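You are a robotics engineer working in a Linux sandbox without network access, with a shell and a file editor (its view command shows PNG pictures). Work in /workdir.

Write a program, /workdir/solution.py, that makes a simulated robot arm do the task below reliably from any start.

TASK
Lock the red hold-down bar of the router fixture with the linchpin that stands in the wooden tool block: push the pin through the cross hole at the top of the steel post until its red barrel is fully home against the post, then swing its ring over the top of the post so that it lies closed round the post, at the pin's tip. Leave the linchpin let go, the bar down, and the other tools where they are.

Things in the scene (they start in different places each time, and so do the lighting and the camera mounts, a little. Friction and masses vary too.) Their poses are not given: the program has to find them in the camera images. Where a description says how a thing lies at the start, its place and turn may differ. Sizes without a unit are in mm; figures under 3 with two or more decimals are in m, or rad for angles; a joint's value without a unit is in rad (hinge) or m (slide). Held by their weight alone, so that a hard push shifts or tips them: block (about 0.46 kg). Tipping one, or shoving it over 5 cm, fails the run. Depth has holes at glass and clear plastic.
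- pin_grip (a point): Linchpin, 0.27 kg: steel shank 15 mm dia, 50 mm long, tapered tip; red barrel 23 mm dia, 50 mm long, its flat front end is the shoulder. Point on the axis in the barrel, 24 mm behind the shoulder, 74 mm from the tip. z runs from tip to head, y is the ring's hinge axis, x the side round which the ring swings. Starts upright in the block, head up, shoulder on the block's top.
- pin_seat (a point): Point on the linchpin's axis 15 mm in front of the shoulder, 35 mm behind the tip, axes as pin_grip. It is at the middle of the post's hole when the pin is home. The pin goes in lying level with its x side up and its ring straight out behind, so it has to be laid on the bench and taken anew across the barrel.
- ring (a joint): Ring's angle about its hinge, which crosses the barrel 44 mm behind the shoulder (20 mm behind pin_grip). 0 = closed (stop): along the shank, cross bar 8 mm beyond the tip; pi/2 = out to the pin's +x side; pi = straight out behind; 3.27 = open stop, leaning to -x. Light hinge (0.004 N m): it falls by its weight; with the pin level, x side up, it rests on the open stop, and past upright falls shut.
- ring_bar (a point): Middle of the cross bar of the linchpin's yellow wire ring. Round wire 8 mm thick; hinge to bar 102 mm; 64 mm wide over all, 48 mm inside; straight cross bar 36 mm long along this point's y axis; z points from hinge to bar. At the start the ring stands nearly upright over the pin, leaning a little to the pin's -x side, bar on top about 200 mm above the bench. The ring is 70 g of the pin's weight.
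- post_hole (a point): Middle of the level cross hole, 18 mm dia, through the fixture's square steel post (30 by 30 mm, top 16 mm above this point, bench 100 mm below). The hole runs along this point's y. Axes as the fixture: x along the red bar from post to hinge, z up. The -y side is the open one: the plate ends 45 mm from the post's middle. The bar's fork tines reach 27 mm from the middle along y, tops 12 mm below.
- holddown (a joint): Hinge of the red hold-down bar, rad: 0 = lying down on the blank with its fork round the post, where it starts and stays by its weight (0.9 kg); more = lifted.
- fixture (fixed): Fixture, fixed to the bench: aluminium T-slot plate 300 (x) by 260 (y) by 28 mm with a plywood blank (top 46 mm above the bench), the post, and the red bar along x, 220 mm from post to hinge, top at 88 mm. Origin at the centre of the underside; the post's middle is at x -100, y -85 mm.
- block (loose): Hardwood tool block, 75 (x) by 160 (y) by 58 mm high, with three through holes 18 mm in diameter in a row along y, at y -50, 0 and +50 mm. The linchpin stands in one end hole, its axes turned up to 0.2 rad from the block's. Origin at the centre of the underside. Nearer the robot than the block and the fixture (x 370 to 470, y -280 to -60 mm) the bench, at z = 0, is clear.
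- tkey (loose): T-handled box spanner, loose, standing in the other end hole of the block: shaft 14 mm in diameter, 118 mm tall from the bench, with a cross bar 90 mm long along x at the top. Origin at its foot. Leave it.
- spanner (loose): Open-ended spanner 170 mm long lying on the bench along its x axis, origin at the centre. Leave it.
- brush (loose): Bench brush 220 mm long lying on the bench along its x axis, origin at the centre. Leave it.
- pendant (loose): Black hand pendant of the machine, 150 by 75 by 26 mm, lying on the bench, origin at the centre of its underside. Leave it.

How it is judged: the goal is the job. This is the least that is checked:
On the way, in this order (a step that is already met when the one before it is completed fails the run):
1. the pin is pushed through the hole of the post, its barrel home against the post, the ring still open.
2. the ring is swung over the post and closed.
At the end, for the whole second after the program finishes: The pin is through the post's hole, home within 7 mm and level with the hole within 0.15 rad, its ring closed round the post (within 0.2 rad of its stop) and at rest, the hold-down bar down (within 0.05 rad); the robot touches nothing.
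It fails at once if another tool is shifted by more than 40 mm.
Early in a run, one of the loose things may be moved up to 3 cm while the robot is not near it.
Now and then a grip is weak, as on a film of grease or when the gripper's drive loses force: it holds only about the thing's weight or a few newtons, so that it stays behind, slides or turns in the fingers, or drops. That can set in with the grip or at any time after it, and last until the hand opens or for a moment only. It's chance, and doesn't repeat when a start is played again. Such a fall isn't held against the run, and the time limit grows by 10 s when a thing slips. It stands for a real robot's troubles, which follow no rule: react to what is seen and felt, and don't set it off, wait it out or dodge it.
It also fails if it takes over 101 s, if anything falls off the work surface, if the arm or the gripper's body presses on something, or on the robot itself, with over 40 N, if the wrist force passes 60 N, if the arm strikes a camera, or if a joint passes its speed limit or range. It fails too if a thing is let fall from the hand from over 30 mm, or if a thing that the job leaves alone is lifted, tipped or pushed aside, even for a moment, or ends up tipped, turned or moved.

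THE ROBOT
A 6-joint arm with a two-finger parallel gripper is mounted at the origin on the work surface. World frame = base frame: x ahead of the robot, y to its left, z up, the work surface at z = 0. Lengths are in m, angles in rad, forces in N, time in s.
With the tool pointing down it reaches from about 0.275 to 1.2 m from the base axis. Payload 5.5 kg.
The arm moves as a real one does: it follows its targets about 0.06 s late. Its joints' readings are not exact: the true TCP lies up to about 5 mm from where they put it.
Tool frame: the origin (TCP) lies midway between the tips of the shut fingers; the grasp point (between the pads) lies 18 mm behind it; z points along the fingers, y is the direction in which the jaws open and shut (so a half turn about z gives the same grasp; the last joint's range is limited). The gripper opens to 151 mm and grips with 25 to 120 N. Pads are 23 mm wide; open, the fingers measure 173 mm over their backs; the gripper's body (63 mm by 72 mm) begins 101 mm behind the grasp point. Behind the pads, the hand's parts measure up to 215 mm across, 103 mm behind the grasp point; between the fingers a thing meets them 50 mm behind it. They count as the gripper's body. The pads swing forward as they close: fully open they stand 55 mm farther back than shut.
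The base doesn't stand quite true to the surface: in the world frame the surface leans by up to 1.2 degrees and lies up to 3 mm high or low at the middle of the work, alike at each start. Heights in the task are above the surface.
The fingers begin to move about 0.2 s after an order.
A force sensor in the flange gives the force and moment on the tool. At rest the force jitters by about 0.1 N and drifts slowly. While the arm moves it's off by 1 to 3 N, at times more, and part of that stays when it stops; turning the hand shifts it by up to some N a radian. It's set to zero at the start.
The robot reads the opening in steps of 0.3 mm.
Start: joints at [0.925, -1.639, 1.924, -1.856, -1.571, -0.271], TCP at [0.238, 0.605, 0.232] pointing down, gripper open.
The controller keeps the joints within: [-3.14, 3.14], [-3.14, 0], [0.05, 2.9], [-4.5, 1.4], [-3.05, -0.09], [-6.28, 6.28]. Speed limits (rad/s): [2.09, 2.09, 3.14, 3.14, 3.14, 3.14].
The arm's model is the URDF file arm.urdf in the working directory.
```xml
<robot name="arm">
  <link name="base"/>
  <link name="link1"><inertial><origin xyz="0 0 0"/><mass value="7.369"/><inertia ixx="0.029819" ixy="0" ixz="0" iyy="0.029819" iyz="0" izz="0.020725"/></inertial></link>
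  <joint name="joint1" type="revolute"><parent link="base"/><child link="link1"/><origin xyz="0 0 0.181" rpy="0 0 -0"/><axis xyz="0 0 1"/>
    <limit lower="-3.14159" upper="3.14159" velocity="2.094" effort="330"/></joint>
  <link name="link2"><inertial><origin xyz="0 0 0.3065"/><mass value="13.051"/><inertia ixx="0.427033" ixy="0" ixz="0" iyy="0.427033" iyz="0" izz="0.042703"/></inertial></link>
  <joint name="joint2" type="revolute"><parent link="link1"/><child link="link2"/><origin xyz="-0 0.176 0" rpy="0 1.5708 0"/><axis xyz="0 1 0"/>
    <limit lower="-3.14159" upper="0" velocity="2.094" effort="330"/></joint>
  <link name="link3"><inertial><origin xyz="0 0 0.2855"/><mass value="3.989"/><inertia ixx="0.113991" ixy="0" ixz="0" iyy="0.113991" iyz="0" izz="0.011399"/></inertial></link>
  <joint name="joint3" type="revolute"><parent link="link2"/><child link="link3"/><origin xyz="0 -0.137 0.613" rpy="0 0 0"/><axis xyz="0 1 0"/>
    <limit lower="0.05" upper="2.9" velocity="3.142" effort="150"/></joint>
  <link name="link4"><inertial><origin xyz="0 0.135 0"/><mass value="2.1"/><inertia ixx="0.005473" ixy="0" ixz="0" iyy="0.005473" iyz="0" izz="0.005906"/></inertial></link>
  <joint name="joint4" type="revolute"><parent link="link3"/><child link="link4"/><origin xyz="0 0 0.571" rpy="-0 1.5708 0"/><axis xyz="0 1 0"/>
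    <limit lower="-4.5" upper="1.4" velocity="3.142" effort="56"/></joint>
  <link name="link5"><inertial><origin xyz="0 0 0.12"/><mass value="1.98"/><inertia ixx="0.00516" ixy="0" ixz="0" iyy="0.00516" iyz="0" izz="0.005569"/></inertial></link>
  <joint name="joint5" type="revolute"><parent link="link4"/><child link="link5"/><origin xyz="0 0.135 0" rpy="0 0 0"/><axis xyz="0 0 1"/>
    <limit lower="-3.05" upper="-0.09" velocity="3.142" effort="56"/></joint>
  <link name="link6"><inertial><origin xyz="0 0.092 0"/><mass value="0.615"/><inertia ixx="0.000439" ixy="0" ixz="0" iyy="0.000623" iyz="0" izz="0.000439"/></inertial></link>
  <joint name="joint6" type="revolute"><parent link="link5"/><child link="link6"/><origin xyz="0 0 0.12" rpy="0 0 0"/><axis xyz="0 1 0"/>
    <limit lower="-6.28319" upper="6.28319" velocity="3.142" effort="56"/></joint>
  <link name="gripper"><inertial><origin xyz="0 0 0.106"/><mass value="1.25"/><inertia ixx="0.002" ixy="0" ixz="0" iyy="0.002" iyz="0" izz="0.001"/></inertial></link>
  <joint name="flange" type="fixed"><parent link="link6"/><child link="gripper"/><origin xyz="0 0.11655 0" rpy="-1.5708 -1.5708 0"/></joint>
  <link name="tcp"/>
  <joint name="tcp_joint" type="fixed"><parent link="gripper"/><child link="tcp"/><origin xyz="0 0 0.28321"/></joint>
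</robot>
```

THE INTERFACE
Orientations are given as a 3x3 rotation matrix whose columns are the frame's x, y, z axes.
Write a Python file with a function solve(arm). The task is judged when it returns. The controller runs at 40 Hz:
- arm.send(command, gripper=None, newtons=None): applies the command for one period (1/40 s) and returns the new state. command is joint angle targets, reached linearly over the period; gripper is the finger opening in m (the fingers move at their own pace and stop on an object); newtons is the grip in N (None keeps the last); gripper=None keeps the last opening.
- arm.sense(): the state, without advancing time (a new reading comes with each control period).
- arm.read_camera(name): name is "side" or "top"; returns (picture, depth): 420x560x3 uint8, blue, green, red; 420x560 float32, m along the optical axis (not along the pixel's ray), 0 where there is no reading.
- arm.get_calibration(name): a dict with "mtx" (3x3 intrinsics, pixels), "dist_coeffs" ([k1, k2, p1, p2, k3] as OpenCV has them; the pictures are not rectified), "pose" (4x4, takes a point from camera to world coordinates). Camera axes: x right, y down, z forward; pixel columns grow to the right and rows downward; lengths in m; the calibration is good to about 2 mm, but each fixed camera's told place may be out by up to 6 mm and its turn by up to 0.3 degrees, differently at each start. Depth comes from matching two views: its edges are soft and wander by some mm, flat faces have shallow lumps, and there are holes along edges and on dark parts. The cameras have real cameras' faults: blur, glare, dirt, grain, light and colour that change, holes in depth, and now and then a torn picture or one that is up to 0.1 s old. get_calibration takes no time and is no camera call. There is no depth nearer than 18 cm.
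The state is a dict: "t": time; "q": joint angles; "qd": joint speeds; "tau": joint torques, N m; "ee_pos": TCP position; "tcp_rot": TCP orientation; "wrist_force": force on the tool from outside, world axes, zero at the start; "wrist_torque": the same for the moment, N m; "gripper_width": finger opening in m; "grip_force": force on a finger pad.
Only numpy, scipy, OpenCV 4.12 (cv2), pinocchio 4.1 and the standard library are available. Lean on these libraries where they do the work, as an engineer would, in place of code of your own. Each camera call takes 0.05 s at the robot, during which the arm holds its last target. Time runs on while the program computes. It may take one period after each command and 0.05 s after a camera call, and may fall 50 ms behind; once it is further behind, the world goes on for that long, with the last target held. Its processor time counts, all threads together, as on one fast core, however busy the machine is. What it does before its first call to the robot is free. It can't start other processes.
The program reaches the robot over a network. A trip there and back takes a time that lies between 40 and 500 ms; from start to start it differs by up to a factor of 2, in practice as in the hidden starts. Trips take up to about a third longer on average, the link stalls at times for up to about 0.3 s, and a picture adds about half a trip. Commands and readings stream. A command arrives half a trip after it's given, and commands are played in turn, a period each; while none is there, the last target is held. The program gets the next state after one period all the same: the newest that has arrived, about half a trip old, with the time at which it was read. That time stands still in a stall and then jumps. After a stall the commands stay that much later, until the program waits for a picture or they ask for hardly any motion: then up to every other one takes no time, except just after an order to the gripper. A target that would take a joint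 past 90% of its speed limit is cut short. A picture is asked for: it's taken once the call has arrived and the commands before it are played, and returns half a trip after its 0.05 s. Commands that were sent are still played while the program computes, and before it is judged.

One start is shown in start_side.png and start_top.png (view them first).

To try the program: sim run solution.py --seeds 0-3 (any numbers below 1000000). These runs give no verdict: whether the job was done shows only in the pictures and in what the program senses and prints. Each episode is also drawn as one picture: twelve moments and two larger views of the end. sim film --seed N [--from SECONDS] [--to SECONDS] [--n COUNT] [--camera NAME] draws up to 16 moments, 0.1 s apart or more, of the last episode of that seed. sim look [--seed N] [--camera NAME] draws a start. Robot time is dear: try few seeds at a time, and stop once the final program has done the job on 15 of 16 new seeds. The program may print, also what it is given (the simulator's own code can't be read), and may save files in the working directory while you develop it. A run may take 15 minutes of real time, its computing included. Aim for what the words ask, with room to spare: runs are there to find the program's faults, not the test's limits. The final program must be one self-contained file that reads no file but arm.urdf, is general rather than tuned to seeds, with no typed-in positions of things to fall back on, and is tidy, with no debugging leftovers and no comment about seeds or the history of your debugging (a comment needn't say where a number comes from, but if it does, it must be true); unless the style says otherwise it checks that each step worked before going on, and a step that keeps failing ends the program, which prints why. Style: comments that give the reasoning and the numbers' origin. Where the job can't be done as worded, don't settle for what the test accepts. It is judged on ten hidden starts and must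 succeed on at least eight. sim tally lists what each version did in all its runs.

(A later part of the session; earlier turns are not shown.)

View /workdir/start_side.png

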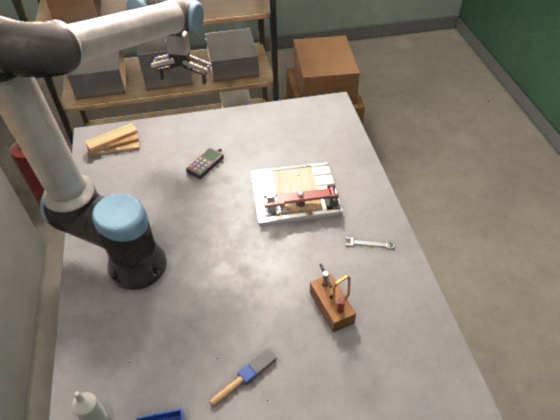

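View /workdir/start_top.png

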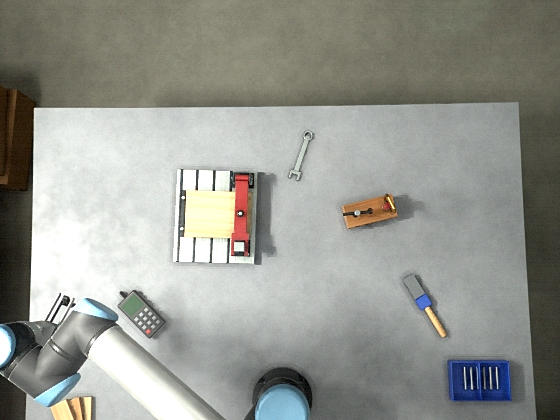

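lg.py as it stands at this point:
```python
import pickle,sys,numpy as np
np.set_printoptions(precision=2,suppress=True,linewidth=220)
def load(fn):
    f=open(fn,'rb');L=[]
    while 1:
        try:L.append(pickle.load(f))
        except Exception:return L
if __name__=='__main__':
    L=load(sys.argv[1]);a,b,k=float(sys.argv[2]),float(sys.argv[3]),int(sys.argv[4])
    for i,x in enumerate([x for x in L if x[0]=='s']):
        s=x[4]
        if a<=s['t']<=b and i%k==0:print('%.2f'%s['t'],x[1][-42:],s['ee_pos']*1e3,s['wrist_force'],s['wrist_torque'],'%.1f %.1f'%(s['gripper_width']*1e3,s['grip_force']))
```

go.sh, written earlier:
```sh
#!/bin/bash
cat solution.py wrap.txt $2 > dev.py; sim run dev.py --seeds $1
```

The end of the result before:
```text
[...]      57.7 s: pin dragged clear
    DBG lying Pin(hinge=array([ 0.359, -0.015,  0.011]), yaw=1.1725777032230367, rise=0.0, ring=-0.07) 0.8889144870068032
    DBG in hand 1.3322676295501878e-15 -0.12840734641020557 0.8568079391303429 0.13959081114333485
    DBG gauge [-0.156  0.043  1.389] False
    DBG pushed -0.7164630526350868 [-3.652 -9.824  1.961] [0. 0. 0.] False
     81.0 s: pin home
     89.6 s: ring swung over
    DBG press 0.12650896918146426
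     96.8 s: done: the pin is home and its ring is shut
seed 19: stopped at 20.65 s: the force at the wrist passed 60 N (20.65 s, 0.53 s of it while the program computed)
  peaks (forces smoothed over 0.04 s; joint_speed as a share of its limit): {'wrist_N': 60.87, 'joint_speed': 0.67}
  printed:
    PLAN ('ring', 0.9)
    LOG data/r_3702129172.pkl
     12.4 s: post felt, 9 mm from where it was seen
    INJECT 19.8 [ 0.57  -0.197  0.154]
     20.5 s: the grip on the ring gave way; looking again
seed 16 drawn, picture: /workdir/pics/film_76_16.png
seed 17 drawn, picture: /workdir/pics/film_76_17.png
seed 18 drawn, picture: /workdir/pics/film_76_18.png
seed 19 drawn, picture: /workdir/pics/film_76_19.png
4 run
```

```bash
cd /workdir; python3 lg.py data/r_3701342026.pkl 61.5 63.6 3|cut -c1-150; python3 lg.py data/r_3701344891.pkl 33.3 35 3
```

```text
61.51 run/advance/turn_over/follow/step [ 290.71 -142.79  125.16] [ 0.33 -0.02  3.01] [ 3.04 -0.13  0.05] 58.3 107.5
61.59 run/advance/turn_over/follow/step [ 290.51 -130.51  114.29] [0.79 0.3  2.67] [ 3.21 -0.12  0.04] 58.3 107.5
61.67 run/advance/turn_over/follow/step [ 290.36 -120.29  105.1 ] [ 1.84 -0.78  1.94] [ 3.24 -0.1   0.02] 58.3 107.4
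61.74 run/advance/turn_over/follow/step [ 290.29 -111.05   96.86] [0.93 0.67 2.78] [ 3.22 -0.12  0.05] 58.3 107.5
61.81 run/advance/turn_over/follow/step [ 290.25 -103.78   90.39] [ 0.95 -0.07  3.16] [ 3.23 -0.11  0.05] 58.3 107.4
61.88 run/advance/turn_over/follow/step [290.21 -96.79  84.18] [1.12 0.09 4.1 ] [ 3.22 -0.12  0.06] 58.3 107.4
61.97 run/advance/turn_over/follow/step [290.18 -90.55  78.64] [ 1.25 -0.88  2.67] [ 3.25 -0.13  0.06] 58.3 107.4
62.04 run/advance/turn_over/follow/step [290.16 -86.34  74.92] [ 0.49 -0.    2.93] [ 3.22 -0.12  0.02] 58.3 107.4
62.12 run/advance/turn_over/follow/step [290.15 -83.4   72.31] [ 0.64 -0.15  3.07] [ 3.21 -0.14  0.04] 58.3 107.4
62.19 run/advance/turn_over/follow/step [290.14 -81.59  70.71] [1.12 0.74 3.37] [ 2.92 -0.1   0.02] 58.3 107.5
62.23 run/advance/turn_over/follow/step [290.18 -81.1   70.32] [0.78 0.27 3.45] [ 2.93 -0.11  0.03] 58.3 107.6
62.34 run/advance/turn_over/follow/step [290.22 -80.46  69.77] [ 0.98 -0.12  3.89] [ 2.85 -0.17  0.09] 58.3 107.5
62.42 run/advance/turn_over/follow/step [290.2  -80.41  69.73] [ 1.18 -0.05  3.91] [ 2.86 -0.17  0.12] 58.3 107.5
62.49 run/advance/turn_over/follow/step [290.21 -80.37  69.72] [ 1.15 -0.04  3.89] [ 2.83 -0.14  0.09] 58.3 107.5
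62.56 run/advance/turn_over/follow/step [290.16 -80.15  69.61] [ 1.16 -0.33  3.71] [ 2.81 -0.11  0.04] 58.3 107.6
62.64 run/advance/turn_over/follow/step [290.15 -79.32  69.23] [ 1.09 -0.64  4.04] [ 2.8  -0.13  0.05] 58.3 107.6
62.72 run/advance/turn_over/follow/step [290.16 -77.9   68.6 ] [ 1.34 -0.54  4.1 ] [ 2.8  -0.11  0.04] 58.3 107.6
62.78 run/advance/turn_over/follow/step [290.15 -76.04  67.7 ] [ 1.15 -0.44  4.05] [ 2.78 -0.14  0.06] 58.3 107.6
62.87 run/advance/turn_over/follow/step [290.27 -72.97  66.27] [ 0.76 -0.57  9.61] [ 0.61  0.06 -0.2 ] 58.3 108.1
62.94 run/advance/turn_over/follow/step [290.58 -69.62  64.7 ] [ 0.39 -2.28 16.38] [-2.37  0.19 -0.39] 58.3 109.1
63.02 solve/run/advance/turn_over/follow [290.99 -65.78  62.72] [-0.59 -2.63 24.84] [-5.73  0.37 -0.66] 58.3 110.2
63.08 solve/run/advance/turn_over/follow [291.19 -62.07  60.43] [-1.56 -2.85 29.09] [-7.08  0.44 -0.84] 58.3 110.1
63.16 solve/run/advance/turn_over/follow [291.16 -57.66  57.14] [ 0.68 -3.28 17.93] [-3.61 -0.26  0.25] 58.3 104.5
63.24 solve/run/advance/turn_over/follow [291.29 -57.56  56.98] [ 2.89  2.34 17.65] [-2.54 -0.38  0.49] 58.3 102.2
63.31 solve/solve/solve/run/open_to [291.17 -63.95  61.37] [2.54 1.05 6.91] [ 2.1  -0.28  0.37] 58.3 101.5
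63.38 solve/solve/solve/run/open_to [290.43 -71.51  65.47] [ 0.96 -0.43  2.93] [ 2.86 -0.1   0.05] 58.3 101.7
63.47 solve/solve/solve/run/open_to [290.27 -77.43  68.44] [ 0.98 -0.25  3.16] [ 3.04 -0.11  0.1 ] 58.3 101.5
63.53 solve/solve/solve/run/open_to [290.09 -79.29  69.22] [1.14 0.04 3.13] [ 3.1  -0.12  0.07] 58.3 101.4
33.32 advance/take_barrel/feel_bench/touch/step [ 359.06 -214.09    3.13] [-2.53  2.14  8.99] [1.28 0.6  0.09] 46.1 4.1
33.39 run/advance/take_barrel/feel_bench/touch [ 359.17 -214.14    3.04] [-5.84  6.65 19.15] [2.99 1.58 0.19] 46.1 9.1
33.47 run/advance/take_barrel/feel_bench/touch [ 359.   -213.96    3.67] [-0.13 -1.18  1.  ] [ 0.04 -0.01  0.06] 46.1 0.0
33.54 advance/take_barrel/move/follow/step [ 359.08 -214.12    4.71] [ 0.4  -1.39  0.18] [-0.   -0.02  0.04] 46.1 0.0
33.62 advance/take_barrel/move/follow/step [ 359.06 -214.1     4.74] [ 0.27 -1.49 -0.35] [ 0.01 -0.02  0.05] 46.1 0.0
33.69 advance/take_barrel/move/follow/step [ 358.96 -213.95    5.03] [ 0.39 -1.29 -0.65] [-0.    0.    0.03] 46.1 0.0
33.77 solve/run/advance/take_barrel/grip [ 358.96 -213.96    6.43] [-0.04 -1.78  0.13] [ 0.02 -0.01  0.05] 46.1 0.0
33.84 solve/run/advance/take_barrel/grip [ 359.06 -214.06    7.48] [ 0.01 -1.61  0.21] [ 0.   -0.    0.03] 46.1 0.0
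33.92 solve/run/advance/take_barrel/grip [ 359.07 -214.08    7.61] [-0.28 -1.52  0.01] [ 0.   -0.01  0.02] 46.1 0.0
33.99 solve/run/advance/take_barrel/grip [ 359.02 -214.03    7.57] [-0.29 -1.59  0.12] [ 0.01 -0.01  0.03] 46.1 0.0
34.07 solve/run/advance/take_barrel/grip [ 359.02 -214.04    7.56] [-0.65 -1.56  0.09] [0.   0.   0.02] 38.3 0.0
34.14 solve/run/advance/take_barrel/grip [ 359.01 -214.02    7.55] [-0.31 -1.9   0.93] [-0.04 -0.77  0.02] 26.4 1.9
34.22 solve/run/advance/take_barrel/grip [ 359.58 -214.7     8.25] [ 0.69 -0.35 13.55] [ 0.72 -0.07  0.02] 18.0 70.7
34.28 solve/run/advance/take_barrel/grip [ 359.62 -214.73    8.27] [-0.78  0.81 13.75] [0.9  0.17 0.03] 18.0 70.8
34.37 solve/run/advance/take_barrel/grip [ 359.63 -214.73    8.28] [-0.77  0.81 13.87] [0.91 0.17 0.02] 18.0 70.8
34.43 take_barrel/shift/move/follow/step [ 359.62 -214.75    8.28] [ 0.65 -2.6   7.66] [-0.27 -0.28  0.02] 17.7 71.5
34.52 take_barrel/shift/move/follow/step [ 359.48 -214.62    8.11] [ 0.08 -1.73 -1.18] [-0.01  0.03  0.03] 21.2 23.4
34.59 take_barrel/shift/move/follow/step [ 359.1  -214.13    8.06] [-0.3  -2.43 -2.55] [-0.07 -0.04  0.05] 21.2 22.9
34.67 take_barrel/shift/move/follow/step [ 358.75 -213.59   11.06] [-0.42 -1.18 -3.24] [-0.01 -0.02  0.03] 21.5 19.6
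34.74 solve/run/advance/take_barrel/settle [ 358.8  -213.61   17.27] [-1.71 -1.86 -2.78] [ 0.04 -0.02  0.01] 16.2 77.8
34.82 solve/run/advance/take_barrel/settle [ 359.13 -213.97   21.8 ] [-0.54 -2.45 -1.48] [-0.05 -0.06  0.05] 16.2 77.8
34.89 solve/solve/solve/run/open_to [ 359.14 -213.99   22.64] [-0.78 -1.64 -2.99] [-0.02 -0.03  0.03] 16.2 77.8
34.97 solve/solve/solve/run/open_to [ 359.02 -213.81   22.48] [-0.8  -1.87 -3.12] [-0.   -0.03  0.04] 16.2 77.8
```

```bash
cd /workdir && sed -n 1,520p solution.py
```

```bash
cd /workdir && sed -n '521,$p' solution.py
```

```bash
cd /workdir && cat go.sh wrap.txt plan.py lg.py; cat inj.txt; sim tally
```

```text
"""Lock the hold-down bar of the router fixture with the linchpin.

1. Find the post in the top view and touch it on three faces. That places the hole to a
   fraction of a millimetre in the arm's own readings, and corrects the cameras.
2. Take the pin by the sides of its ring, draw it out of the block and lay it on the bench.
3. Take it anew across the barrel, check how it sits in the hand, and push it home.
4. Let go, and guide the ring over the post between the open jaws.
Each step is followed by a look at the pin, and the next step is chosen from what is seen, so
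a pin that stayed behind, slid or dropped is simply taken up from where it is.

All poses are in the bench frame: the world frame, tipped and raised to lie in the bench top.
"""
from dataclasses import dataclass, replace

import cv2
import numpy as np
import pinocchio
from scipy.optimize import minimize

cv2.setNumThreads(1)

DT = 1 / 40
TIME_LIMIT = 101
UP = np.array([0.0, 0.0, 1.0])
UPRIGHT = np.pi / 2
deg = np.radians

# Linchpin, from the task's description. Lengths along the pin count from the ring's hinge.
SHOULDER, TIP, HEAD = 0.044, 0.094, 0.006
BARREL_MIDDLE = (SHOULDER - HEAD) / 2
BARREL_R, SHANK_R, WIRE_R = 0.0115, 0.0075, 0.004
RING_LENGTH, RING_WIDTH = 0.102, 0.064
OPEN_STOP = 3.27 - np.pi
# Half the ring's centre line as (sideways, from the hinge); corners measured in the pictures.
RING_HALF = np.array([[0.008, 0.0], [0.028, 0.014], [0.028, 0.091], [0.018, RING_LENGTH]])

# Fixture and block, from the task's description.
POST_HALF, POST_TOP, HOLE_Z, BAR_TOP = 0.015, 0.116, 0.100, 0.088
PLATE = [[-0.05, -0.045], [0.25, -0.045], [0.25, 0.215], [-0.05, 0.215]]    # about the post
BLOCK_TOP = 0.058
CLEAR_BENCH = np.array([0.42, -0.17])   # middle of the patch of bench described as clear

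PAD_HALF = 0.0115                       # half the pads' width
LINK = 0.080                            # finger link that puts the pads 55 mm back at 151 mm
FLEX = 0.075e-3                         # m/N: the opening reads less under load (measured)
RING_GRIP = 0.062                       # on the ring's straight sides, this far from the hinge
BARREL_GRIP = 0.020                     # pin_grip, in front of the hinge
APPROACH = TIP - SHOULDER + 0.008       # this far short of home the tip is clear of the post
TRAVEL_Z = 0.26                         # fingertips clear the standing ring (about 0.21)
CARRY_Z = 0.16                          # a held pin clears the T-key, a hanging ring the block
INNER_REACH = 0.27
LOOK_FROM = np.array([0.27, 0.33, 0.28])  # hand here: the arm hides the work from neither camera


class StepFailed(Exception):
    """A step did not work; another look and another try may put it right."""


class GiveUp(Exception):
    """The job cannot be finished."""


def heading(yaw):
    return np.array([np.cos(yaw), np.sin(yaw), 0.0])


def backward(yaw, rise):
    """Unit vector that points against the heading `yaw`, raised by `rise` (pi/2 = straight up)."""
    return -heading(yaw) * np.cos(rise) + UP * np.sin(rise)


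def wrap(angle):
    return (angle + np.pi) % (2 * np.pi) - np.pi


def hand_rotation(yaw, rise=UPRIGHT, twist=0.0):
    """Hand whose wrist lies along backward(yaw, rise); untwisted, its jaws close across `yaw`."""
    z, y = -backward(yaw, rise), heading(yaw - np.pi / 2)
    return np.column_stack([np.cross(y, z), y, z]) @ pinocchio.exp3(UP * twist)


def pad_setback(width):
    """How far behind the TCP the fingertips stand at a given opening."""
    return LINK - np.sqrt(LINK ** 2 - (width / 2) ** 2)


def landing(u, length, final):
    """(forward, height) along a path that lays down a link of `length` hanging from the hand.

    A link that hangs straight down would stub on the bench, so the path is nearly level where
    the link lands and steepens only as the link trails.
    """
    forward = -0.11 + 0.18 * u
    return forward, np.interp(forward, [-0.11, -0.04, 0.0, 0.07],
                              [length + 0.005, length - 0.003, length - 0.018, final])


@dataclass
class Pin:
    """Pose of the linchpin with its hinge axis level.

    Lying, the tip points along `yaw`. The head lies along backward(yaw, rise) from the hinge
    and the ring along backward(yaw, ring), so that standing, the pin's +x side faces `yaw`.
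    """
    hinge: np.ndarray
    yaw: float
    rise: float
    ring: float

    def on_axis(self, ahead):
        return self.hinge - ahead * backward(self.yaw, self.rise)

    def on_ring(self, out):
        return self.hinge + out * backward(self.yaw, self.ring)


@dataclass
class Post:
    hole: np.ndarray    # middle of the cross hole
    yaw: float          # direction in which the pin goes in

    def to_bench(self, xy, z):
        """Points given in the fixture's axes about the post, at height z."""
        return np.asarray(xy) @ [heading(self.yaw - np.pi / 2), heading(self.yaw)] + [*self.hole[:2], z]

    def distance_from(self, start, end):
        """How near a line over the bench comes to the middle of the post and the hold-down bar."""
        bar = self.to_bench(np.linspace([0, 0], [0.22, 0], 12), 0.0)[:, None, :2]
        return np.linalg.norm(np.linspace(start[:2], end[:2], 12) - bar, axis=2).min()

    def seated(self, gap, ring):
        """The pin in the hole, `gap` short of home."""
        return Pin(self.hole - heading(self.yaw) * (POST_HALF + SHOULDER + gap), self.yaw, 0.0, ring)


# --------------------------------------------------------------------------------------- vision

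class Camera:
    def __init__(self, arm, name):
        self.arm, self.name = arm, name
        calibration = arm.get_calibration(name)
        self.mtx, self.dist = calibration["mtx"], calibration["dist_coeffs"]
        self.rot = np.array(calibration["pose"])[:3, :3]
        self.pos = np.array(calibration["pose"])[:3, 3]

    def project(self, points):
        local = (np.reshape(points, (-1, 3)) - self.pos) @ self.rot
        xy = local[:, :2] / local[:, 2:]
        r2 = (xy ** 2).sum(1, keepdims=True)
        k1, k2, p1, p2, k3 = self.dist
        xy = (xy * (1 + r2 * (k1 + r2 * (k2 + r2 * k3)) + 2 * (xy @ [[p2], [p1]])) + r2 * [p2, p1])
        return xy * self.mtx.diagonal()[:2] + self.mtx[:2, 2]

    def rays(self, pixels):
        xy = cv2.undistortPoints(np.asarray(pixels, float).reshape(-1, 1, 2), self.mtx, self.dist)
        return np.column_stack([xy[:, 0], np.ones(len(xy))]) @ self.rot.T

    def at_height(self, pixel, z):
        ray = self.rays(pixel)[0]
        return self.pos + ray * (z - self.pos[2]) / ray[2]

    def sample(self, image, points):
        """The image's values at a 2-D array of points in space."""
        pixels = self.project(points).reshape(*points.shape[:2], 2).astype(np.float32)
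        return cv2.remap(image, pixels, None, cv2.INTER_LINEAR, borderMode=cv2.BORDER_REPLICATE)

    def look(self, frames=3):
        return View(self, [self.arm.read_camera(self.name) for _ in range(frames)])


def bench_grid(xs, ys, z=0.0):
    x, y = np.meshgrid(xs, ys, indexing="ij")
    return np.dstack([x, y, np.full_like(x, z)])


def narrow(values):
    """What stands out from the median of its 11 x 11 pixels (the wire is under 3 wide)."""
    broad = cv2.medianBlur(np.clip(values * 100 + 128, 0, 255).round().astype(np.uint8), 11)
    return values - (broad.astype(np.float32) - 128) / 100


class View:
    """Colour maps of one camera. The median of three frames drops a torn one and some grain."""

    def __init__(self, camera, frames):
        self.camera, self.depth = camera, frames[-1][1]
        image = np.median([frame[0] for frame in frames], axis=0).astype(np.float32)
        # The bench is grey and fills most of the work area, so it serves as the white balance.
        bench = camera.sample(image, bench_grid(np.linspace(0.3, 0.9, 20), np.linspace(-0.5, 0.5, 20)))
        self.image = cv2.GaussianBlur(image / np.median(bench, axis=(0, 1)), (0, 0), 0.5)
        b, g, r = cv2.split(self.image)
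        light = 0.3 + (r + g + b) / 3
        # Positive on red paint, negative on yellow, near zero on grey and on the block's wood.
        hue = ((r - g) - 1.2 * (g - b)) / light
        self.red = np.clip(np.minimum(hue, (r - g) / light), 0, 0.5)
        # In shade the wire is as brown as the block, but it is thin: keep only narrow yellow.
        yellow = (g - b - 3 * np.maximum(g - r, 0)) / light - np.minimum(hue, 0) - 0.3 * self.red
        yellow = np.maximum(yellow, -0.03)
        wire = narrow(yellow)
        if camera.name == "side":   # from there the wire's shaded flank shows as a dark line
            wire += 0.55 * narrow(-np.log(b + 0.3)).clip(0) * (1 - 2 * self.red)
        self.wire = np.clip(wire, -0.05, 0.3)
        self.telling = np.ones_like(self.red)       # 0 where red says nothing about the pin

    def ignore_red(self, corners):
        outline = self.camera.project(corners).round().astype(np.int32)
        cv2.fillConvexPoly(self.telling, outline, 0)
        self.red *= self.telling

    def bench_slope(self):
        """dz/dx and dz/dy of the bench from depth, leaving out what stands on it."""
        rows, cols = np.mgrid[0:self.depth.shape[0]:4, 0:self.depth.shape[1]:4].reshape(2, -1)
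        rays = self.camera.rays(np.column_stack([cols, rows]))
        x, y, z = (self.camera.pos + rays * self.depth[rows, cols, None]).T
        keep = area = (x > 0.25) & (x < 1.0) & (abs(y) < 0.6) & (abs(z) < 0.04)
        design = np.column_stack([x, y, np.ones_like(x)])
        for _ in range(5):
            plane = np.linalg.lstsq(design[keep], z[keep], rcond=None)[0]
            error = z - design @ plane
            keep = area & (abs(error) < 2.3 * error[keep].std())
        return plane[:2]


def unit(values):
    values = values.ravel() - values.mean()
    return values / (np.linalg.norm(values) + 1e-9)


def maximise(score, start, steps):
    """Nelder-Mead from `start`, with `steps` as the parameters' scales. Returns (best, score)."""
    start, steps, n = np.asarray(start, float), np.asarray(steps), len(start)
    result = minimize(lambda x: -score(start + x * steps), np.zeros(n), method="Nelder-Mead",
                      options=dict(initial_simplex=np.vstack([np.zeros(n), np.eye(n)]),
                                   xatol=0.05, fatol=1e-3, maxfev=60 * n))
    return start + result.x * steps, -result.fun


class Patch:
    """A piece of a view, against which poses of the pin are drawn and scored."""

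    def __init__(self, view, centre, radius):
        self.camera = camera = view.camera
        self.scale = camera.mtx[0, 0] / ((centre - camera.pos) @ camera.rot[:, 2])
        col, row = camera.project(centre)[0].round().astype(int)
        half = int(radius * self.scale)
        rows, cols = np.mgrid[row - half:row + half, col - half:col + half].reshape(2, -1)
        height, width = view.red.shape
        inside = rows.clip(0, height - 1), cols.clip(0, width - 1)
        self.pixels = np.vstack([cols, rows]).astype(np.float32)
        self.red, self.wire = unit(view.red[inside]), unit(view.wire[inside])
        self.telling = view.telling[inside]

    def match(self, pin):
        """Correlations of the barrel with the red map and of the ring with the wire map."""
        def cover(distance):    # edges are blurred over about a pixel
            return 0.5 - 0.5 * np.tanh(distance / 1.1)

        outline = np.vstack([RING_HALF * [-1, 1], RING_HALF[::-1]])
        axes = np.array([heading(pin.yaw + np.pi / 2), backward(pin.yaw, pin.ring)])
        middle = pin.on_axis(BARREL_MIDDLE)
        drawn = self.camera.project(np.vstack([pin.hinge + outline @ axes, middle, pin.on_axis(-HEAD)]))
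        drawn = drawn.astype(np.float32)

        corners = drawn[:-2, :, None]
        edges, offsets = np.diff(corners, axis=0), self.pixels - corners[:-1]
        share = ((offsets * edges).sum(1) / ((edges ** 2).sum(1) + 1e-6)).clip(0, 1)
        to_wire = np.sqrt(((offsets - share[:, None] * edges) ** 2).sum(1).min(0))
        ring = cover(to_wire - WIRE_R * self.scale)

        # A cylinder is seen as a rectangle with half an ellipse at each end.
        axis = drawn[-1] - drawn[-2]
        half_length = np.linalg.norm(axis) + 1e-6
        along, across = abs(np.array([axis, [-axis[1], axis[0]]]) / half_length
                            @ (self.pixels - drawn[-2, :, None]))
        sight = middle - self.camera.pos
        end_on = abs(sight @ backward(pin.yaw, pin.rise)) / np.linalg.norm(sight)
        radius = BARREL_R * self.scale
        cap = end_on * np.sqrt(np.maximum(radius ** 2 - across ** 2, 0))
        barrel = cover(np.maximum(across - radius, along - half_length - cap)) * (1 - ring)
        return np.array([unit(barrel * self.telling) @ self.red, unit(ring) @ self.wire])

    def score(self, pin):
        return self.match(pin) @ [0.35, 0.65]   # the ring tells more about the pose


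def find_post(view):
    """Fit the red bar's outline, whose fork tells its two ends apart."""
    grid = bench_grid(np.arange(-0.05, 0.26, 0.002), np.arange(-0.044, 0.045, 0.002))
    x, y = grid[..., 0], abs(grid[..., 1])
    # Outline about the post's middle, measured in top views rectified to the bar's height.
    fork = (x > -0.026) & (x < 0.044) & (y < 0.027) & ~((x < 0.022) & (y < 0.017))
    bar = (x >= 0.044) & (x < 0.230) & (y < 0.020) & (np.hypot(x - 0.105, y) > 0.011)
    template = unit(cv2.GaussianBlur((fork | bar).astype(np.float32), (0, 0), 1.0))

    def score(pose):
        points = grid @ pinocchio.exp3(UP * pose[2]).T + [pose[0], pose[1], BAR_TOP]
        return unit(view.camera.sample(view.red, points)) @ template

    red = (cv2.GaussianBlur(view.red, (0, 0), 1.0) > 0.15).astype(np.uint8)
    starts = []
    for contour in cv2.findContours(red, cv2.RETR_EXTERNAL, cv2.CHAIN_APPROX_NONE)[0]:
        if cv2.contourArea(contour) > 250:      # the whole bar covers about 1100 pixels
            dx, dy, cx, cy = cv2.fitLine(contour, cv2.DIST_L2, 0, 0.01, 0.01).ravel()
            centre = view.camera.at_height([cx, cy], BAR_TOP)
            along = view.camera.at_height([cx + dx, cy + dy], BAR_TOP) - centre
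            for yaw in np.arctan2(along[1], along[0]) + np.array([0, np.pi]):
                starts += [[*(centre - back * heading(yaw))[:2], yaw] for back in np.arange(0.04, 0.17, 0.01)]
    if starts:
        pose, quality = maximise(score, max(starts, key=score), [0.003, 0.003, 0.02])
        if quality > 0.75:
            return Post(np.array([pose[0], pose[1], HOLE_Z]), wrap(pose[2] + np.pi / 2))
    return None


def fit_standing(top, side, pixel):
    """Fit the standing pin in both views: (pin, score, the side camera's remaining offset)."""
    start = Pin(top.camera.at_height(pixel, BLOCK_TOP + SHOULDER), 0.0, UPRIGHT, UPRIGHT)
    above, beside = Patch(top, start.on_ring(0.05), 0.06), Patch(side, start.on_ring(0.03), 0.105)

    def pose(x):
        return Pin(np.array([x[0], x[1], start.hinge[2]]), x[2], UPRIGHT, UPRIGHT - x[3])

    def offset(x):
        return side.camera.rot[:, :2] @ x[4:]

    def side_score(x):
        return beside.score(replace(pose(x), hinge=pose(x).hinge + offset(x)))

    def score(x):
        return above.score(pose(x)) + side_score(x)

    # The side view shows the whole ring, so it goes first: the barrel, then the ring's turn and lean.
    x = np.array([*start.hinge[:2], start.yaw, 0.0, 0.0, 0.0])
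    shifts = np.arange(-0.028, 0.029, 0.004)
    x = max((x + [0, 0, 0, 0, u, v] for u in shifts for v in shifts),
            key=lambda x: beside.match(replace(start, hinge=start.hinge + offset(x)))[0])
    fits = []
    for lean in (-0.1, 0.1):
        guess = max((np.array([*x[:2], yaw, lean, *x[4:]]) for yaw in np.arange(-np.pi, 0, 0.1)), key=side_score)
        # Slide the pin in the top view only: the side camera's offset takes up the difference.
        guess = max((guess + np.r_[dx, dy, 0, 0, -np.array([dx, dy, 0]) @ side.camera.rot[:, :2]]
                     for dx in shifts[4:-4] * 0.75 for dy in shifts[4:-4] * 0.75),
                    key=lambda x: above.score(pose(x)))
        fits.append(maximise(score, guess, [0.002, 0.002, 0.1, 0.03, 0.002, 0.002]))
    x, value = max(fits, key=lambda fit: fit[1])
    if x[3] < 0:        # the ring leans to the pin's -x side
        x[2:4] = wrap(x[2] + np.pi), -x[3]
    return pose(x), value / 2, offset(x)


def fit_lying(view, pixel):
    """Fit a pin lying on the bench, ring open or shut, to the red spot at `pixel`."""
    middle = view.camera.at_height(pixel, BARREL_R)
    patch = Patch(view, middle, 0.14)

    def pose(x, ring):
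        hinge = np.array([x[0], x[1], BARREL_R]) - BARREL_MIDDLE * heading(x[2])
        return Pin(hinge, x[2], 0.0, ring)

    fits = []
    for ring in (-0.07, np.pi):     # open, the cross bar rests on the bench
        def score(x):
            return patch.score(pose(x, ring))
        x = max(([*middle[:2], yaw] for yaw in np.arange(-np.pi, np.pi, 0.15)), key=score)
        x, value = maximise(score, x, [0.003, 0.003, 0.05]) if score(x) > 0.25 else (x, score(x))
        fits.append((pose(x, ring), value))
    return max(fits, key=lambda fit: fit[1])


def fit_height(top, side, pin):
    """Slide a pin seen from above along the top camera's ray until the side view agrees."""
    sight = (top.pos - pin.hinge) / (top.pos - pin.hinge)[2]
    patch = Patch(side, pin.hinge + sight * (0.06 - pin.hinge[2]), 0.16)
    return max((replace(pin, hinge=pin.hinge + sight * (z - pin.hinge[2]), ring=pin.ring + swing)
                for z in np.arange(BARREL_R, 0.11, 0.004) for swing in np.arange(-0.8, 0.9, 0.2)),
               key=patch.score)


def red_spots(view):
    """Barrel-sized red spots within reach in the top view, as (pixel, strength)."""
    spots = cv2.GaussianBlur(view.red, (0, 0), 2.5) - cv2.GaussianBlur(view.red, (0, 0), 8)
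    for row, col in np.argwhere((spots == cv2.dilate(spots, np.ones((21, 21)))) & (spots > 0.03)):
        x, y, _ = view.camera.at_height([col, row], BLOCK_TOP)
        if 0.2 < np.hypot(x, y) < 1.0 and x > 0.1 and abs(y) < 0.7:
            yield np.array([col, row]), spots[row, col]


def find_standing(top, side):
    """Fit the standing pin to the spots that are red in the side view too, at the barrel's height."""
    spots = cv2.GaussianBlur(side.red, (0, 0), 2.5) - cv2.GaussianBlur(side.red, (0, 0), 8)
    spots = cv2.dilate(spots, np.ones((15, 15)))    # the cameras disagree by up to about 7 pixels

    def support(spot):
        middle = top.camera.at_height(spot[0], BLOCK_TOP + SHOULDER) - UP * BARREL_MIDDLE
        return spot[1] * side.camera.sample(spots, middle[None, None])[0, 0]

    ranked = sorted(red_spots(top), key=support, reverse=True)[:3]
    fits = [fit_standing(top, side, spot[0]) for spot in ranked if support(spot) > 0.3 * support(ranked[0])]
    return max(fits, key=lambda fit: fit[1], default=(None, 0.0, None))


def fit_seated(view, post):
    """The best fit of the pin in the post's hole: (gap to home, ring's rise, match)."""
    patch = Patch(view, post.seated(0.0, 0.0).hinge, 0.14)
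    rises = np.r_[-0.17, np.linspace(0.6, np.pi, 9)]
    gap, ring = max(((gap, ring) for gap in np.arange(0, 0.036, 0.005) for ring in rises),
                    key=lambda x: patch.score(post.seated(*x)))
    (gap, ring), _ = maximise(lambda x: patch.score(post.seated(*x)), [gap, ring], [0.002, 0.1])
    return gap, ring, patch.match(post.seated(gap, ring))


class BenchMap:
    """How far each place on the bench is from the nearest thing, from a top view."""
    CELL, CORNER = 0.004, np.array([0.1, -0.7])

    def __init__(self, view, post):
        self.post = post
        grid = bench_grid(*(np.arange(low, high, self.CELL) for low, high in zip(self.CORNER, (0.9, 0.5))))
        plan = np.clip(view.camera.sample(view.image, grid) * 128, 0, 255).astype(np.uint8)
        plan = cv2.GaussianBlur(plan, (0, 0), 1.0)
        # Things are coloured or stand out from their surroundings; soft shadows do neither.
        taken = (cv2.absdiff(plan, cv2.medianBlur(plan, 31)).max(2) > 40) | (np.ptp(plan, axis=2) > 35)
        free = (~taken).astype(np.uint8)
        cv2.fillConvexPoly(free, self.cells(post.to_bench(PLATE, 0.0))[:, ::-1].copy(), 0)
        self.distance = cv2.distanceTransform(free, cv2.DIST_L2, 5) * self.CELL

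    def cells(self, points):
        return ((points[:, :2] - self.CORNER) / self.CELL).round().astype(np.int32)

    def room(self, start, end):
        """The least distance from a line to any thing."""
        i, j = self.cells(np.linspace(start, end, 12)).clip(0, np.array(self.distance.shape) - 1).T
        return self.distance[i, j].min()

    def lay_spot(self):
        """Where to put the hinge of a pin laid along y: on bare bench, with room for the hand."""
        def merit(hinge):
            # The leaning hand is lower than the post's top up to 0.25 m from the hinge.
            hand_room = self.post.distance_from(hinge, hinge + [0, 0.25]) + 0.02
            pin_room = self.room(hinge - [0, 0.11], hinge + [0, 0.11])
            return min(pin_room, hand_room, 0.11) - 0.1 * np.linalg.norm(hinge - CLEAR_BENCH)

        # 0.32 m from the base axis leaves a margin to the arm's inner reach.
        spots = [np.array([x, y]) for x in np.arange(0.29, 0.48, 0.01) for y in np.arange(-0.22, -0.1, 0.01)
                 if np.hypot(x, y + 0.03) > 0.32]
        return np.append(max(spots, key=merit), BARREL_R)


# --------------------------------------------------------------------------------------- motion

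class Robot:
    """Cartesian motion in the bench frame, watched for collisions and for a lost grip."""

    def __init__(self, arm):
        self.model = pinocchio.buildModelFromUrdf("arm.urdf")
        self.data, self.tcp = self.model.createData(), self.model.getFrameId("tcp")
        self.arm, self.state = arm, arm.sense()
        self.q = np.array(self.state["q"])
        self.bench = pinocchio.SE3.Identity()
        self.held = None            # the state just after the pin was gripped
        self.slipped = False        # whether that grip has weakened or shifted since

    def target(self):
        pinocchio.framesForwardKinematics(self.model, self.data, self.q)
        pose = self.bench.actInv(self.data.oMf[self.tcp])
        return pose.translation.copy(), pose.rotation.copy()

    def position(self):
        return self.bench.actInv(np.array(self.state["ee_pos"]))

    def joints(self, position, rotation, q):
        goal = self.bench * pinocchio.SE3(rotation, position)
        for _ in range(30):
            jacobian = pinocchio.computeFrameJacobian(self.model, self.data, q, self.tcp)
            pinocchio.framesForwardKinematics(self.model, self.data, q)
            error = pinocchio.log6(self.data.oMf[self.tcp].actInv(goal)).vector
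            if abs(error).max() < 1e-6:
                margin = np.minimum(q - self.model.lowerPositionLimit, self.model.upperPositionLimit - q)
                if margin.min() > 0.05:
                    return q
                break
            q = q + np.linalg.solve(jacobian, error)
        raise StepFailed("a pose is out of the arm's reach")

    def send(self, gripper=None, newtons=None):
        self.state = self.arm.send(self.q, gripper, newtons)
        if self.held:
            closing = self.held["gripper_width"] - self.state["gripper_width"]
            if abs(closing) > 0.0015 or self.state["grip_force"] < 0.6 * self.held["grip_force"]:
                self.slipped = True
            if closing > 0.012:
                self.held = None
                raise StepFailed("the pin slid out of the fingers")

    def step(self, position, rotation):
        self.q = self.joints(position, rotation, self.q)
        self.send()

    def wrench(self, periods=4):
        """Mean force and moment at rest, the zero for the next contact."""
        readings = []
        for _ in range(periods):
            self.send()
            readings.append(np.r_[self.state["wrist_force"], self.state["wrist_torque"]])
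        return np.mean(readings, axis=0)

    def settle(self):
        """Wait until the readings, which come late, show the arm at its target."""
        start = self.state["t"]
        for _ in range(40):
            self.send()
            stopped_short = self.state["t"] > start + 0.55 and abs(self.state["qd"]).max() < 0.01
            if abs(self.state["q"] - self.q).max() < 4e-4 or stopped_short:
                break

    def follow(self, path, speed=0.45, spin=1.5):
        """Run through path(0..1) -> (position, rotation) with minimum jerk, at these mean rates."""
        poses = [path(u) for u in np.linspace(0, 1, 25)]
        plan = [self.q]
        for pose in poses[1:]:
```

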